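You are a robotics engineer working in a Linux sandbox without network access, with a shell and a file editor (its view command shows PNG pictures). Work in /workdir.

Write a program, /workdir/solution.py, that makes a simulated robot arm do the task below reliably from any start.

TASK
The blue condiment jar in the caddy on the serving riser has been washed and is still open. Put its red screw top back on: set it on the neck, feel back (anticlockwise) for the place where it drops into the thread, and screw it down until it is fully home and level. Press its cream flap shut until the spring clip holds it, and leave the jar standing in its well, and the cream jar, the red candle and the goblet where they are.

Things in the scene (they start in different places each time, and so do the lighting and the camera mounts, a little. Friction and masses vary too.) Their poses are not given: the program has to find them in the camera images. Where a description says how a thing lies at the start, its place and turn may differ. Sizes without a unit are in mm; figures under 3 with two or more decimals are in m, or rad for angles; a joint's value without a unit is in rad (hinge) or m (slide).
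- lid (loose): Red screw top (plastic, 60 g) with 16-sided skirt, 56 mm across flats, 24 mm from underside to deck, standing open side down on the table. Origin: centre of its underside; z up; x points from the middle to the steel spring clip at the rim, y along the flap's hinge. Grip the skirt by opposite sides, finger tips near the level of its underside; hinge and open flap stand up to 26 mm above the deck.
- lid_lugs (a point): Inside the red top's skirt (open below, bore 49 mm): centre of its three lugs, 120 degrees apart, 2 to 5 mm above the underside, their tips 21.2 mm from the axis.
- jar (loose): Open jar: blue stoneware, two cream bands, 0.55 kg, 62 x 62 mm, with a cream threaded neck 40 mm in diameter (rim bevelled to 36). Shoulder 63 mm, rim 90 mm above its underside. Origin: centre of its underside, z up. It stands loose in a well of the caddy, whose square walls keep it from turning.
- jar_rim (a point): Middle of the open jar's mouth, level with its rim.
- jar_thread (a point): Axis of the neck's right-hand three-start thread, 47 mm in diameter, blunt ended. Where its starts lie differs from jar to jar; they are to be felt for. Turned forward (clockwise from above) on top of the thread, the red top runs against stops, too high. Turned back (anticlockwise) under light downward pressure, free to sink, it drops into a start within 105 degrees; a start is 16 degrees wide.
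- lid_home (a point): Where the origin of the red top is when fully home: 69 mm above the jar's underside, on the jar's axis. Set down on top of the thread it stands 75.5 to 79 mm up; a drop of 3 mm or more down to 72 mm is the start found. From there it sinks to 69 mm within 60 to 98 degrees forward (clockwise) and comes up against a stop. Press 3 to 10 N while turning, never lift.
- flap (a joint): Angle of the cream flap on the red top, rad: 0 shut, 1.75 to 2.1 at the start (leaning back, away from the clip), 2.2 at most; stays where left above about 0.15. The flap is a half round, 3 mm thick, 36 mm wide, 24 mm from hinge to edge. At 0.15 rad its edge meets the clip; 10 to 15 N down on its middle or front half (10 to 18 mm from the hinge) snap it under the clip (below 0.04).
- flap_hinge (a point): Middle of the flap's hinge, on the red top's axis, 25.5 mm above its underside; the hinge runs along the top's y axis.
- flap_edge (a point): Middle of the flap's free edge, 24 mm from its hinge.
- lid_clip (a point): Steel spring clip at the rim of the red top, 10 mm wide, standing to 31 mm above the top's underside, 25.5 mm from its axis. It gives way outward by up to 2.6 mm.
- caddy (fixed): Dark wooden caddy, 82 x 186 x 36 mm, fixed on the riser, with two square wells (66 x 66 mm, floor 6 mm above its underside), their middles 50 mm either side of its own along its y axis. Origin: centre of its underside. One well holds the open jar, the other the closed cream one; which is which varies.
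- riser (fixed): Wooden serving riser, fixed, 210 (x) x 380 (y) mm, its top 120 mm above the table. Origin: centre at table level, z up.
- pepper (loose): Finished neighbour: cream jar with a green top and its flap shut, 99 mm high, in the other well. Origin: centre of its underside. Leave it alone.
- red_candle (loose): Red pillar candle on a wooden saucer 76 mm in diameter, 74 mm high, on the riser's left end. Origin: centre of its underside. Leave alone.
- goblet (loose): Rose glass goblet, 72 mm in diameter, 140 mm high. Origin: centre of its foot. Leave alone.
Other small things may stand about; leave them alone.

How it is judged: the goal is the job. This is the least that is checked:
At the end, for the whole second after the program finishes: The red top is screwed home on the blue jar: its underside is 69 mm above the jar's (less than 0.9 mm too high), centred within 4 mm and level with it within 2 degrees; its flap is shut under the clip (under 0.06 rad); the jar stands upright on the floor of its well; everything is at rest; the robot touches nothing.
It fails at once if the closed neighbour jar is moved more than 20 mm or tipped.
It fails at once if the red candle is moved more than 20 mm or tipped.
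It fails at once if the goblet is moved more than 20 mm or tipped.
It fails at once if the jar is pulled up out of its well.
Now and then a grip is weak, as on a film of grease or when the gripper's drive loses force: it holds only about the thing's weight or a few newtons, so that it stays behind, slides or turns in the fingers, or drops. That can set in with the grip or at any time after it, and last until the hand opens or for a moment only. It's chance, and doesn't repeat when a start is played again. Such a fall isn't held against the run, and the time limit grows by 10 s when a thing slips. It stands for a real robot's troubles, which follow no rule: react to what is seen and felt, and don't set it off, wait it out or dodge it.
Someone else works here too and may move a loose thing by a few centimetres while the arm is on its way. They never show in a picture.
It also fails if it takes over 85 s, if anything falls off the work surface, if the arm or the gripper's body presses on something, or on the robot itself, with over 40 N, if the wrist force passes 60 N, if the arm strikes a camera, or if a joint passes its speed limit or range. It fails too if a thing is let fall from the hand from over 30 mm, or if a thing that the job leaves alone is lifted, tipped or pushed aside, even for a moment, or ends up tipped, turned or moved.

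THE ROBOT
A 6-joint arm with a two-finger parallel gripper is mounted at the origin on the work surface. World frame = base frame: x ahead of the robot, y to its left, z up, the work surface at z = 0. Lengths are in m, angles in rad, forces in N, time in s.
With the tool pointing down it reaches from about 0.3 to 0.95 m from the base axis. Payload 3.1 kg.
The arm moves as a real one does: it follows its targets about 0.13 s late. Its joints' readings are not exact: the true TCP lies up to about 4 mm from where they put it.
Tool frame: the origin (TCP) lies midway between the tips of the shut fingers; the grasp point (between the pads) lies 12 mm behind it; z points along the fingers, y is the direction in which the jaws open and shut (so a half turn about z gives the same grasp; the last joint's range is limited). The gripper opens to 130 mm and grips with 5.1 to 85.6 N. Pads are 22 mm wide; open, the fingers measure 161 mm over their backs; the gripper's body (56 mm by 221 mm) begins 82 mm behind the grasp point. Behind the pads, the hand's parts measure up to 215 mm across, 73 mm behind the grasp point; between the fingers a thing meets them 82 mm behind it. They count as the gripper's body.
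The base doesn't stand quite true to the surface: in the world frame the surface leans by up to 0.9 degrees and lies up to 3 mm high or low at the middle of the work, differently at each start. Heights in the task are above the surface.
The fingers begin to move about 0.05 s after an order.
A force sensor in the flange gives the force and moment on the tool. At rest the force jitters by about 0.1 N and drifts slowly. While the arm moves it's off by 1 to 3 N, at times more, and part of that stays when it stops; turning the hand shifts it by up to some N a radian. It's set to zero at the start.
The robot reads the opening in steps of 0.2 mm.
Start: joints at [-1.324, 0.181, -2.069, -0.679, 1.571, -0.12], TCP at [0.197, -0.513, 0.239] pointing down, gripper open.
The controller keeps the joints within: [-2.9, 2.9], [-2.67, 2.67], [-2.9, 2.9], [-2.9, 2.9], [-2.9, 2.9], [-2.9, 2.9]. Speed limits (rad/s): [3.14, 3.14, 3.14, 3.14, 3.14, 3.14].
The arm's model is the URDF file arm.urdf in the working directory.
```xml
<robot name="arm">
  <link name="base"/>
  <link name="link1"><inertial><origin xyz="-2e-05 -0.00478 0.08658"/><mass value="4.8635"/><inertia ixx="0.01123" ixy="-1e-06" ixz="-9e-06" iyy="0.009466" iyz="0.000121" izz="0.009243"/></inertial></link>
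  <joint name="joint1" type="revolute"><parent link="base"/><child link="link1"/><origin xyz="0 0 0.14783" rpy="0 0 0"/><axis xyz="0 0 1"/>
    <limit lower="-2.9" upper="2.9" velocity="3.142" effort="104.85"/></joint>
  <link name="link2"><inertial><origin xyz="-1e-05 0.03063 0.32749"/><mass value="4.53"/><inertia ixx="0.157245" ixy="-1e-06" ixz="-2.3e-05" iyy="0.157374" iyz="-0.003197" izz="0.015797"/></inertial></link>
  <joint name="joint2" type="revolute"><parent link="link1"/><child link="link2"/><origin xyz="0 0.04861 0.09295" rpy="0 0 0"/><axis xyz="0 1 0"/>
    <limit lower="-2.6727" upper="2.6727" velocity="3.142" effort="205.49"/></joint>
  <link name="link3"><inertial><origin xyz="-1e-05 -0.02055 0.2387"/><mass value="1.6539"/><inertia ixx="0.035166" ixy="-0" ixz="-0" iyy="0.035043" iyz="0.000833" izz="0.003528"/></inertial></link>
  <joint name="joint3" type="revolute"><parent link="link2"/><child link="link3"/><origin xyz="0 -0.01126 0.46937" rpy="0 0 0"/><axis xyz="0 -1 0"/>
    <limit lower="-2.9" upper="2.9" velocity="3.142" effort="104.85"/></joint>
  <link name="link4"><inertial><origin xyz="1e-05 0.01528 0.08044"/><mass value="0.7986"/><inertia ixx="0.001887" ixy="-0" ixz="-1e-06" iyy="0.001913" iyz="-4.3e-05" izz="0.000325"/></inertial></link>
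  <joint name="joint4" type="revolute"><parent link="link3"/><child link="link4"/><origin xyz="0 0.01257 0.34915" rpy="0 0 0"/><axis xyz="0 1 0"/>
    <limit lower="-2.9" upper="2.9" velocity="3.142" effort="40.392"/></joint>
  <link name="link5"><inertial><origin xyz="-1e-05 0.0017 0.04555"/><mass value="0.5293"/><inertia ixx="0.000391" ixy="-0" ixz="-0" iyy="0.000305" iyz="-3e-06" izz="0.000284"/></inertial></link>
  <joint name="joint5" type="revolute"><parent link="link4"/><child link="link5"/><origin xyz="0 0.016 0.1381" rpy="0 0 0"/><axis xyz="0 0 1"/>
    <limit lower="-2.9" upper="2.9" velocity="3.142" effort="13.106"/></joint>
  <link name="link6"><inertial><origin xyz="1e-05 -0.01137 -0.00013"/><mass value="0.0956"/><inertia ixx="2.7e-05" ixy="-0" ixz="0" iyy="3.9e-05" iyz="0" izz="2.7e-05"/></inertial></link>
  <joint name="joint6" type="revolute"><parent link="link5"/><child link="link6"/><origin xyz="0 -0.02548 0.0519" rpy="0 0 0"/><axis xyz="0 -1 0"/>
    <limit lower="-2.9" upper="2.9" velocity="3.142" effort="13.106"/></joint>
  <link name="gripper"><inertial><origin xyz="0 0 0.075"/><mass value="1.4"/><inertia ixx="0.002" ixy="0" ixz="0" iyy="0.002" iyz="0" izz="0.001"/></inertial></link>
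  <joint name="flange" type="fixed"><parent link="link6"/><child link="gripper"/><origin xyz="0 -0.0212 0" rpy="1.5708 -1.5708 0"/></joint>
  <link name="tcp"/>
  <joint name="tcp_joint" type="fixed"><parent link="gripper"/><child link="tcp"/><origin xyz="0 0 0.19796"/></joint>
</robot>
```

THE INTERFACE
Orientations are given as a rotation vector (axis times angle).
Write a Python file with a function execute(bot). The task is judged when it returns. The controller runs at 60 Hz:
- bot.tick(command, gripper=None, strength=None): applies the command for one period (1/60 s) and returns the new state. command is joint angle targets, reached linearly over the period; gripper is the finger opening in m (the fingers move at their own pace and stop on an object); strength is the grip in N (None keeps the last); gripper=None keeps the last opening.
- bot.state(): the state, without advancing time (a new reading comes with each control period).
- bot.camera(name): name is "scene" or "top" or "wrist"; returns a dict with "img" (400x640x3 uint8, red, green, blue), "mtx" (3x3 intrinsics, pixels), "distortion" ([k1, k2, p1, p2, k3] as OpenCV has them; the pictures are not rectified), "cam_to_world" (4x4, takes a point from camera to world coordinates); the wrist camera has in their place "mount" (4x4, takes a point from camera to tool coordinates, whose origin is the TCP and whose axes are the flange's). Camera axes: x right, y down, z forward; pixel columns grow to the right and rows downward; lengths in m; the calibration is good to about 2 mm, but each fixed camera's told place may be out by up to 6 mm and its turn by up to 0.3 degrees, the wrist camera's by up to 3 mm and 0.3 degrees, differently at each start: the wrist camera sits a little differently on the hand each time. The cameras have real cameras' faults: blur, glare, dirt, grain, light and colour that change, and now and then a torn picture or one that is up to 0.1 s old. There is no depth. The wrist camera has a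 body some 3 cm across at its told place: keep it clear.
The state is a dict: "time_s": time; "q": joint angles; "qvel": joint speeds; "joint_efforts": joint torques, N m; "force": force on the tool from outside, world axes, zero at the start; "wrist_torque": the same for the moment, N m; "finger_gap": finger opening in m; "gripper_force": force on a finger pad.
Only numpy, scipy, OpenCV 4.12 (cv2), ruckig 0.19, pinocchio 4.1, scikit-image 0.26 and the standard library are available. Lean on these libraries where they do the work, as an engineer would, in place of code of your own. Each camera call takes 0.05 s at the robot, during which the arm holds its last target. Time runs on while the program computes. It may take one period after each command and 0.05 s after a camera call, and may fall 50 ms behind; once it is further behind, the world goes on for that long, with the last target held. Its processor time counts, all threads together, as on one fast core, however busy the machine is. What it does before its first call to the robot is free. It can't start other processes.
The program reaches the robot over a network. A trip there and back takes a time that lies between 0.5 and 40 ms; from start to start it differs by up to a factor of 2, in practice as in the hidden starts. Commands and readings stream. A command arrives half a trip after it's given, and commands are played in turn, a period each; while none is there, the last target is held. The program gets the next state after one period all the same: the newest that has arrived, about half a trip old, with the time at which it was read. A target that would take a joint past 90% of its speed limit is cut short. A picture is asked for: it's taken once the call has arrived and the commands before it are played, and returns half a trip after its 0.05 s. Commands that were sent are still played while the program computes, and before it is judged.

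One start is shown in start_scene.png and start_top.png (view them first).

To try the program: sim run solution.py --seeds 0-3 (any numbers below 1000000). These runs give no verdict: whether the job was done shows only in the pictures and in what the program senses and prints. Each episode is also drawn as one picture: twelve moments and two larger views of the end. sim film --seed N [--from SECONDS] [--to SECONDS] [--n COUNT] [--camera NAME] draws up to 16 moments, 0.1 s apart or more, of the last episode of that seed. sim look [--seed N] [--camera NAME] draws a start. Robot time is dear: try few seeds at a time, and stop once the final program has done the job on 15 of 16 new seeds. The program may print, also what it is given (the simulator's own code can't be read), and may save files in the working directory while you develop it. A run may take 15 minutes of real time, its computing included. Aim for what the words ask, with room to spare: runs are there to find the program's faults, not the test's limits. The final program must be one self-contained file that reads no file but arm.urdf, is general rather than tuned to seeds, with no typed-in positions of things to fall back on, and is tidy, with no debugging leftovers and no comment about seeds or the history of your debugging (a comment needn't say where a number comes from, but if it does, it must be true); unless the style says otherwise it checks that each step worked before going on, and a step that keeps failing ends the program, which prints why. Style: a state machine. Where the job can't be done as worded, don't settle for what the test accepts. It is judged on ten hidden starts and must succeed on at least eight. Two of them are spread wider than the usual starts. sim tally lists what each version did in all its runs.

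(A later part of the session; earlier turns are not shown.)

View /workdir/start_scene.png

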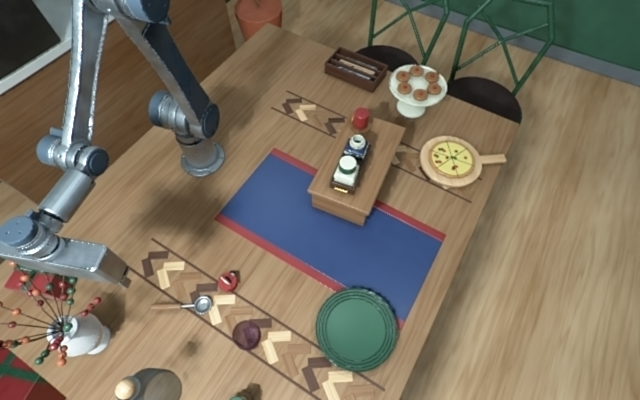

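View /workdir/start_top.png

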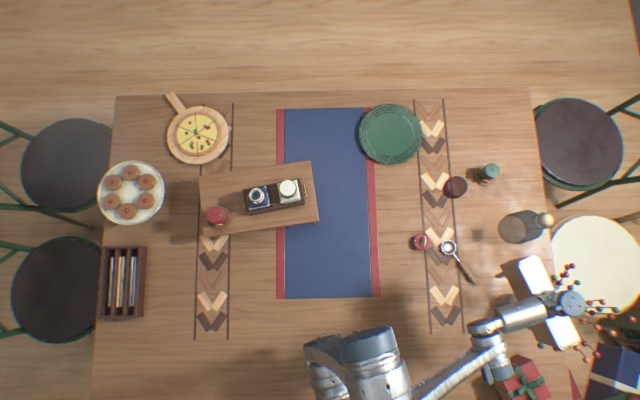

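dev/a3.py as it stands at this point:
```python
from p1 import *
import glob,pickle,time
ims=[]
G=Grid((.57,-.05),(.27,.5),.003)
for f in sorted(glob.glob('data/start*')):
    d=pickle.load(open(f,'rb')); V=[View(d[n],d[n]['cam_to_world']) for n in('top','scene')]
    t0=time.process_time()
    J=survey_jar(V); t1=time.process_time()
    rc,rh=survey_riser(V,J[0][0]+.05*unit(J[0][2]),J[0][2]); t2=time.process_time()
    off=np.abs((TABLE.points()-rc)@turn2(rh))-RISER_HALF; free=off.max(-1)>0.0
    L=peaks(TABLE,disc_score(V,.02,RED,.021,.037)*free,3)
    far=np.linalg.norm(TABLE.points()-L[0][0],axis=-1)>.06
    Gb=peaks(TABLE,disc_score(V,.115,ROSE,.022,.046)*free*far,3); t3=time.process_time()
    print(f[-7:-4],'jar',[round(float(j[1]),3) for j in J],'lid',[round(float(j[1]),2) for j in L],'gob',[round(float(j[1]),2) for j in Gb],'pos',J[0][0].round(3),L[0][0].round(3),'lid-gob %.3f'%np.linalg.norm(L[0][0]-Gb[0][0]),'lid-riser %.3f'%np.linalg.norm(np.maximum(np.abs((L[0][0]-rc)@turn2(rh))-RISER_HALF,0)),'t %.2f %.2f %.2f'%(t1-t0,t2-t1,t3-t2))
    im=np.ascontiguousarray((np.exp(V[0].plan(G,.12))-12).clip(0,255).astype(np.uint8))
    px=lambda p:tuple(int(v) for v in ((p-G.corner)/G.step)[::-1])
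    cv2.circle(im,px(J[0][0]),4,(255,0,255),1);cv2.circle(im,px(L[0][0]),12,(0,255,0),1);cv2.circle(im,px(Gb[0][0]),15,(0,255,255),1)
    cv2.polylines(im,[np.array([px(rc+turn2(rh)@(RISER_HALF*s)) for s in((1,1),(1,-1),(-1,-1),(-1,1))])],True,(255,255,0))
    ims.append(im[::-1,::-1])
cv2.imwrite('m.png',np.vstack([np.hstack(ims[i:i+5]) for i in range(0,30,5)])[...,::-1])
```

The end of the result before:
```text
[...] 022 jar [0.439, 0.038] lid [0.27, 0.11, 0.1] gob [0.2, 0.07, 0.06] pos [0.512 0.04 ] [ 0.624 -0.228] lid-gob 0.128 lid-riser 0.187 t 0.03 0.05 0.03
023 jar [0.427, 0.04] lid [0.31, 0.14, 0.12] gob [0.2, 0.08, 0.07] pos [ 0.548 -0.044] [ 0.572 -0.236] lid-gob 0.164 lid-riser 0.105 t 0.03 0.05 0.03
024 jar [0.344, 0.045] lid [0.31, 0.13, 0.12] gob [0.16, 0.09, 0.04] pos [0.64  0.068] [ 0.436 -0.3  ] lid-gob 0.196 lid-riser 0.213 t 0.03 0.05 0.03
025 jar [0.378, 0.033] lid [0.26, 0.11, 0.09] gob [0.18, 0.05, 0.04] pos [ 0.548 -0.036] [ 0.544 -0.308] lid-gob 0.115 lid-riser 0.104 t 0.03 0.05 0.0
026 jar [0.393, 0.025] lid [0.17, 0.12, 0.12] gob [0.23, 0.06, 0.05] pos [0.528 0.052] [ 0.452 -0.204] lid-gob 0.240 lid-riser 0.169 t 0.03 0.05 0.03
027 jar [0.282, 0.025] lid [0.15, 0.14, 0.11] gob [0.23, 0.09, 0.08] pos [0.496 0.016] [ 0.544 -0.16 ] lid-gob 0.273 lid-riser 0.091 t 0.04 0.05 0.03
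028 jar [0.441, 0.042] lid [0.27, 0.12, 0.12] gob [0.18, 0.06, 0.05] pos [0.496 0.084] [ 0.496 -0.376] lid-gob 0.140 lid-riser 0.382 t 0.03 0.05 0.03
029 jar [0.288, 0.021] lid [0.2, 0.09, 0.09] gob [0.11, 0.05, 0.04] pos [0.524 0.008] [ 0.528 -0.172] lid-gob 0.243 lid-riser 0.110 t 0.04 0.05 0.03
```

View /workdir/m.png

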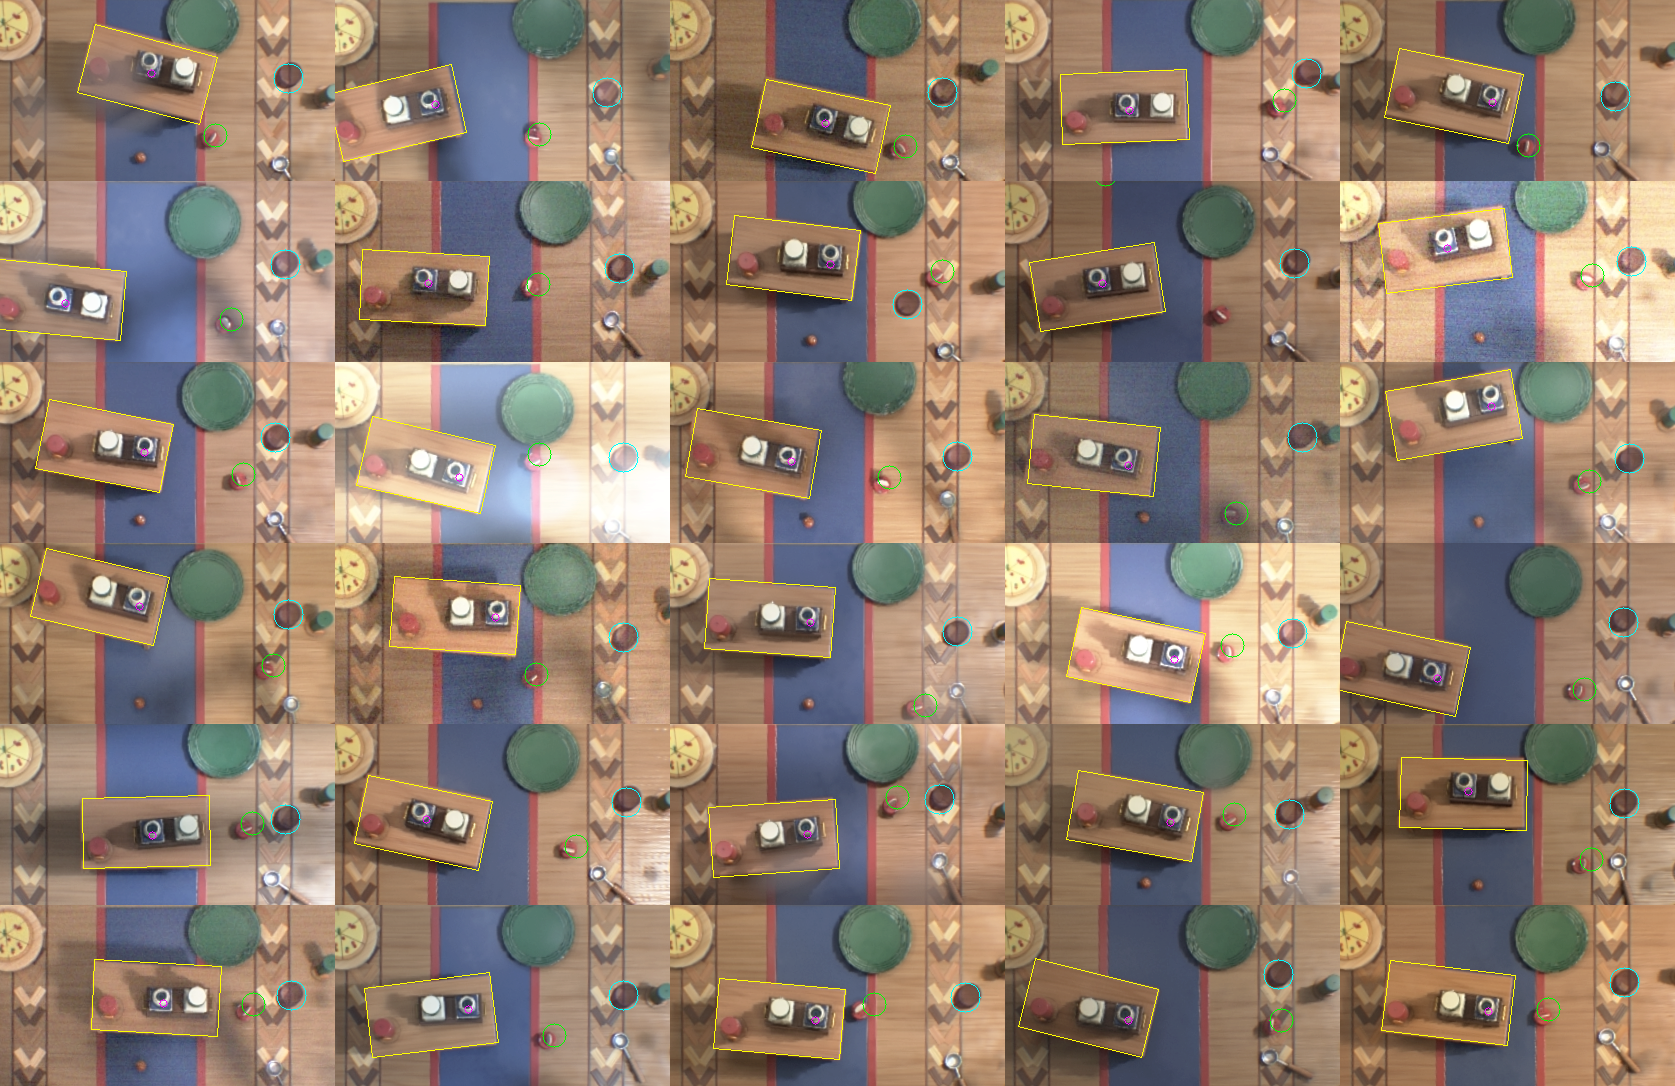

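```bash
cd /workdir; cat >> dev/p1.py <<'E'

def round_kernel(diameter, step):
    size = 2 * round(diameter / step / 2) + 1
    return cv2.getStructuringElement(cv2.MORPH_ELLIPSE, (size, size))

def red_blobs(grid, view, height):
    """How much each cell looks like the middle of a red patch of the top's size."""
    layer = grid.blur(view.plan(grid, height) @ RED, 0.002)
    layer = np.maximum(layer, np.median(layer))
    filled = cv2.morphologyEx(layer, cv2.MORPH_CLOSE, round_kernel(0.024, grid.step))
    core = cv2.erode(filled, round_kernel(0.04, grid.step))
    return core - np.median(grid.ring(layer, 0.042), axis=-1)
E
sed -i 's/disc_score(V,.02,RED,.021,.037)/agreed([red_blobs(TABLE,v,.02) for v in V])/; s/.pos.,J\[0\]\[0\].round(3),L\[0\]\[0\].round(3)/L[0][0].round(3),L[1][0].round(2),Gb[1][0].round(2)/' dev/a3.py; python3 dev/a3.py | cut -c1-150
```

```text
000 jar [0.323, 0.046] lid [0.36, 0.06, 0.05] gob [0.15, 0.07, 0.05] [ 0.436 -0.188] [0.6  0.22] [0.8  0.12] lid-gob 0.282 lid-riser 0.054 t 0.04 0.05
001 jar [0.208, 0.026] lid [0.21, 0.09, 0.03] gob [0.18, 0.16, 0.04] [ 0.448 -0.16 ] [ 0.56 -0.37] [0.44 0.45] lid-gob 0.235 lid-riser 0.219 t 0.03 0.
002 jar [0.405, 0.04] lid [0.34, 0.09, 0.07] gob [0.19, 0.13, 0.09] [ 0.404 -0.252] [0.41 0.23] [ 0.57 -0.17] lid-gob 0.195 lid-riser 0.069 t 0.03 0.0
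003 jar [0.384, 0.033] lid [0.27, 0.07, 0.06] gob [0.21, 0.06, 0.05] [ 0.544 -0.388] [0.44 0.31] [0.47 0.28] lid-gob 0.102 lid-riser 0.293 t 0.03 0.05
004 jar [0.343, 0.035] lid [0.37, 0.07, 0.06] gob [0.18, 0.09, 0.06] [ 0.408 -0.116] [ 0.54 -0.38] [ 0.46 -0.15] lid-gob 0.294 lid-riser 0.064 t 0.03 
005 jar [0.455, 0.047] lid [0.2, 0.06, 0.05] gob [0.15, 0.1, 0.04] [ 0.424 -0.244] [ 0.6  -0.41] [0.45 0.47] lid-gob 0.232 lid-riser 0.331 t 0.03 0.05
006 jar [0.416, 0.046] lid [0.3, 0.13, 0.11] gob [0.22, 0.09, 0.07] [ 0.532 -0.152] [0.46 0.42] [0.38 0.12] lid-gob 0.253 lid-riser 0.148 t 0.03 0.05 
007 jar [0.444, 0.044] lid [0.32, 0.08, 0.04] gob [0.19, 0.07, 0.06] [ 0.572 -0.364] [0.54 0.35] [0.48 0.12] lid-gob 0.144 lid-riser 0.260 t 0.03 0.05
008 jar [0.339, 0.038] lid [0.11, 0.1, 0.08] gob [0.2, 0.05, 0.04] [ 0.436 -0.176] [ 0.47 -0.18] [ 0.3  -0.17] lid-gob 0.288 lid-riser 0.149 t 0.03 0.
009 jar [0.302, 0.028] lid [0.33, 0.14, 0.08] gob [0.22, 0.08, 0.07] [ 0.56  -0.304] [0.54 0.4 ] [ 0.67 -0.17] lid-gob 0.123 lid-riser 0.240 t 0.03 0.
010 jar [0.368, 0.024] lid [0.31, 0.1, 0.08] gob [0.17, 0.08, 0.07] [ 0.504 -0.28 ] [0.56 0.36] [ 0.3  -0.16] lid-gob 0.145 lid-riser 0.239 t 0.03 0.0
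011 jar [0.223, 0.03] lid [0.23, 0.1, 0.07] gob [0.18, 0.07, 0.05] [ 0.572 -0.156] [0.48 0.42] [0.53 0.38] lid-gob 0.256 lid-riser 0.129 t 0.03 0.05 0
012 jar [0.299, 0.018] lid [0.32, 0.11, 0.09] gob [0.24, 0.05, 0.04] [ 0.496 -0.2  ] [ 0.56 -0.42] [ 0.44 -0.18] lid-gob 0.218 lid-riser 0.220 t 0.03 
013 jar [0.324, 0.022] lid [0.23, 0.1, 0.05] gob [0.18, 0.08, 0.06] [ 0.388 -0.24 ] [0.49 0.44] [0.53 0.38] lid-gob 0.303 lid-riser 0.254 t 0.03 0.05 
014 jar [0.372, 0.024] lid [0.2, 0.07, 0.07] gob [0.2, 0.08, 0.05] [ 0.488 -0.296] [ 0.55 -0.43] [0.83 0.12] lid-gob 0.136 lid-riser 0.238 t 0.03 0.05
015 jar [0.323, 0.038] lid [0.21, 0.12, 0.08] gob [0.19, 0.09, 0.05] [ 0.476 -0.368] [0.67 0.4 ] [0.69 0.35] lid-gob 0.158 lid-riser 0.365 t 0.03 0.05
016 jar [0.255, 0.02] lid [0.23, 0.05, 0.05] gob [0.14, 0.08, 0.07] [ 0.452 -0.148] [0.54 0.35] [0.49 0.12] lid-gob 0.285 lid-riser 0.081 t 0.03 0.05 
017 jar [0.292, 0.027] lid [0.19, 0.12, 0.08] gob [0.2, 0.05, 0.04] [ 0.36  -0.308] [ 0.58 -0.42] [0.48 0.08] lid-gob 0.238 lid-riser 0.312 t 0.03 0.0
018 jar [0.339, 0.024] lid [0.32, 0.12, 0.1] gob [0.26, 0.07, 0.06] [ 0.536 -0.228] [ 0.57 -0.42] [ 0.51 -0.17] lid-gob 0.184 lid-riser 0.087 t 0.03 0
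019 jar [0.321, 0.022] lid [0.31, 0.05, 0.03] gob [0.16, 0.08, 0.05] [ 0.404 -0.28 ] [0.41 0.53] [0.45 0.47] lid-gob 0.231 lid-riser 0.361 t 0.03 0.05
020 jar [0.441, 0.036] lid [0.32, 0.08, 0.08] gob [0.23, 0.09, 0.05] [ 0.544 -0.304] [ 0.56 -0.41] [ 0.66 -0.18] lid-gob 0.101 lid-riser 0.129 t 0.03 
021 jar [0.328, 0.047] lid [0.12, 0.07, 0.04] gob [0.05, 0.04, 0.04] [ 0.48  -0.268] [0.48 0.44] [0.52 0.39] lid-gob 0.199 lid-riser 0.270 t 0.03 0.05
022 jar [0.439, 0.038] lid [0.32, 0.04, 0.04] gob [0.2, 0.07, 0.06] [ 0.624 -0.224] [ 0.65 -0.37] [0.64 0.12] lid-gob 0.132 lid-riser 0.183 t 0.03 0.0
023 jar [0.427, 0.04] lid [0.33, 0.09, 0.08] gob [0.2, 0.08, 0.07] [ 0.572 -0.236] [ 0.57 -0.17] [0.72 0.12] lid-gob 0.164 lid-riser 0.105 t 0.03 0.05
024 jar [0.344, 0.045] lid [0.31, 0.12, 0.09] gob [0.16, 0.09, 0.04] [ 0.436 -0.3  ] [0.57 0.28] [ 0.49 -0.32] lid-gob 0.196 lid-riser 0.213 t 0.03 0.
025 jar [0.378, 0.033] lid [0.26, 0.07, 0.07] gob [0.18, 0.05, 0.04] [ 0.54  -0.308] [0.49 0.22] [ 0.42 -0.17] lid-gob 0.116 lid-riser 0.104 t 0.03 0.
026 jar [0.393, 0.025] lid [0.31, 0.1, 0.05] gob [0.23, 0.06, 0.05] [ 0.456 -0.2  ] [ 0.57 -0.42] [0.47 0.35] lid-gob 0.242 lid-riser 0.165 t 0.03 0.0
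027 jar [0.282, 0.025] lid [0.31, 0.07, 0.04] gob [0.23, 0.1, 0.08] [ 0.548 -0.12 ] [ 0.57 -0.44] [ 0.59 -0.17] lid-gob 0.312 lid-riser 0.051 t 0.03 0
028 jar [0.441, 0.042] lid [0.28, 0.1, 0.07] gob [0.18, 0.06, 0.05] [ 0.5   -0.376] [0.49 0.43] [ 0.3  -0.16] lid-gob 0.136 lid-riser 0.381 t 0.03 0.0
029 jar [0.288, 0.021] lid [0.24, 0.05, 0.02] gob [0.11, 0.05, 0.04] [ 0.536 -0.172] [0.49 0.35] [0.52 0.32] lid-gob 0.240 lid-riser 0.109 t 0.03 0.05
```

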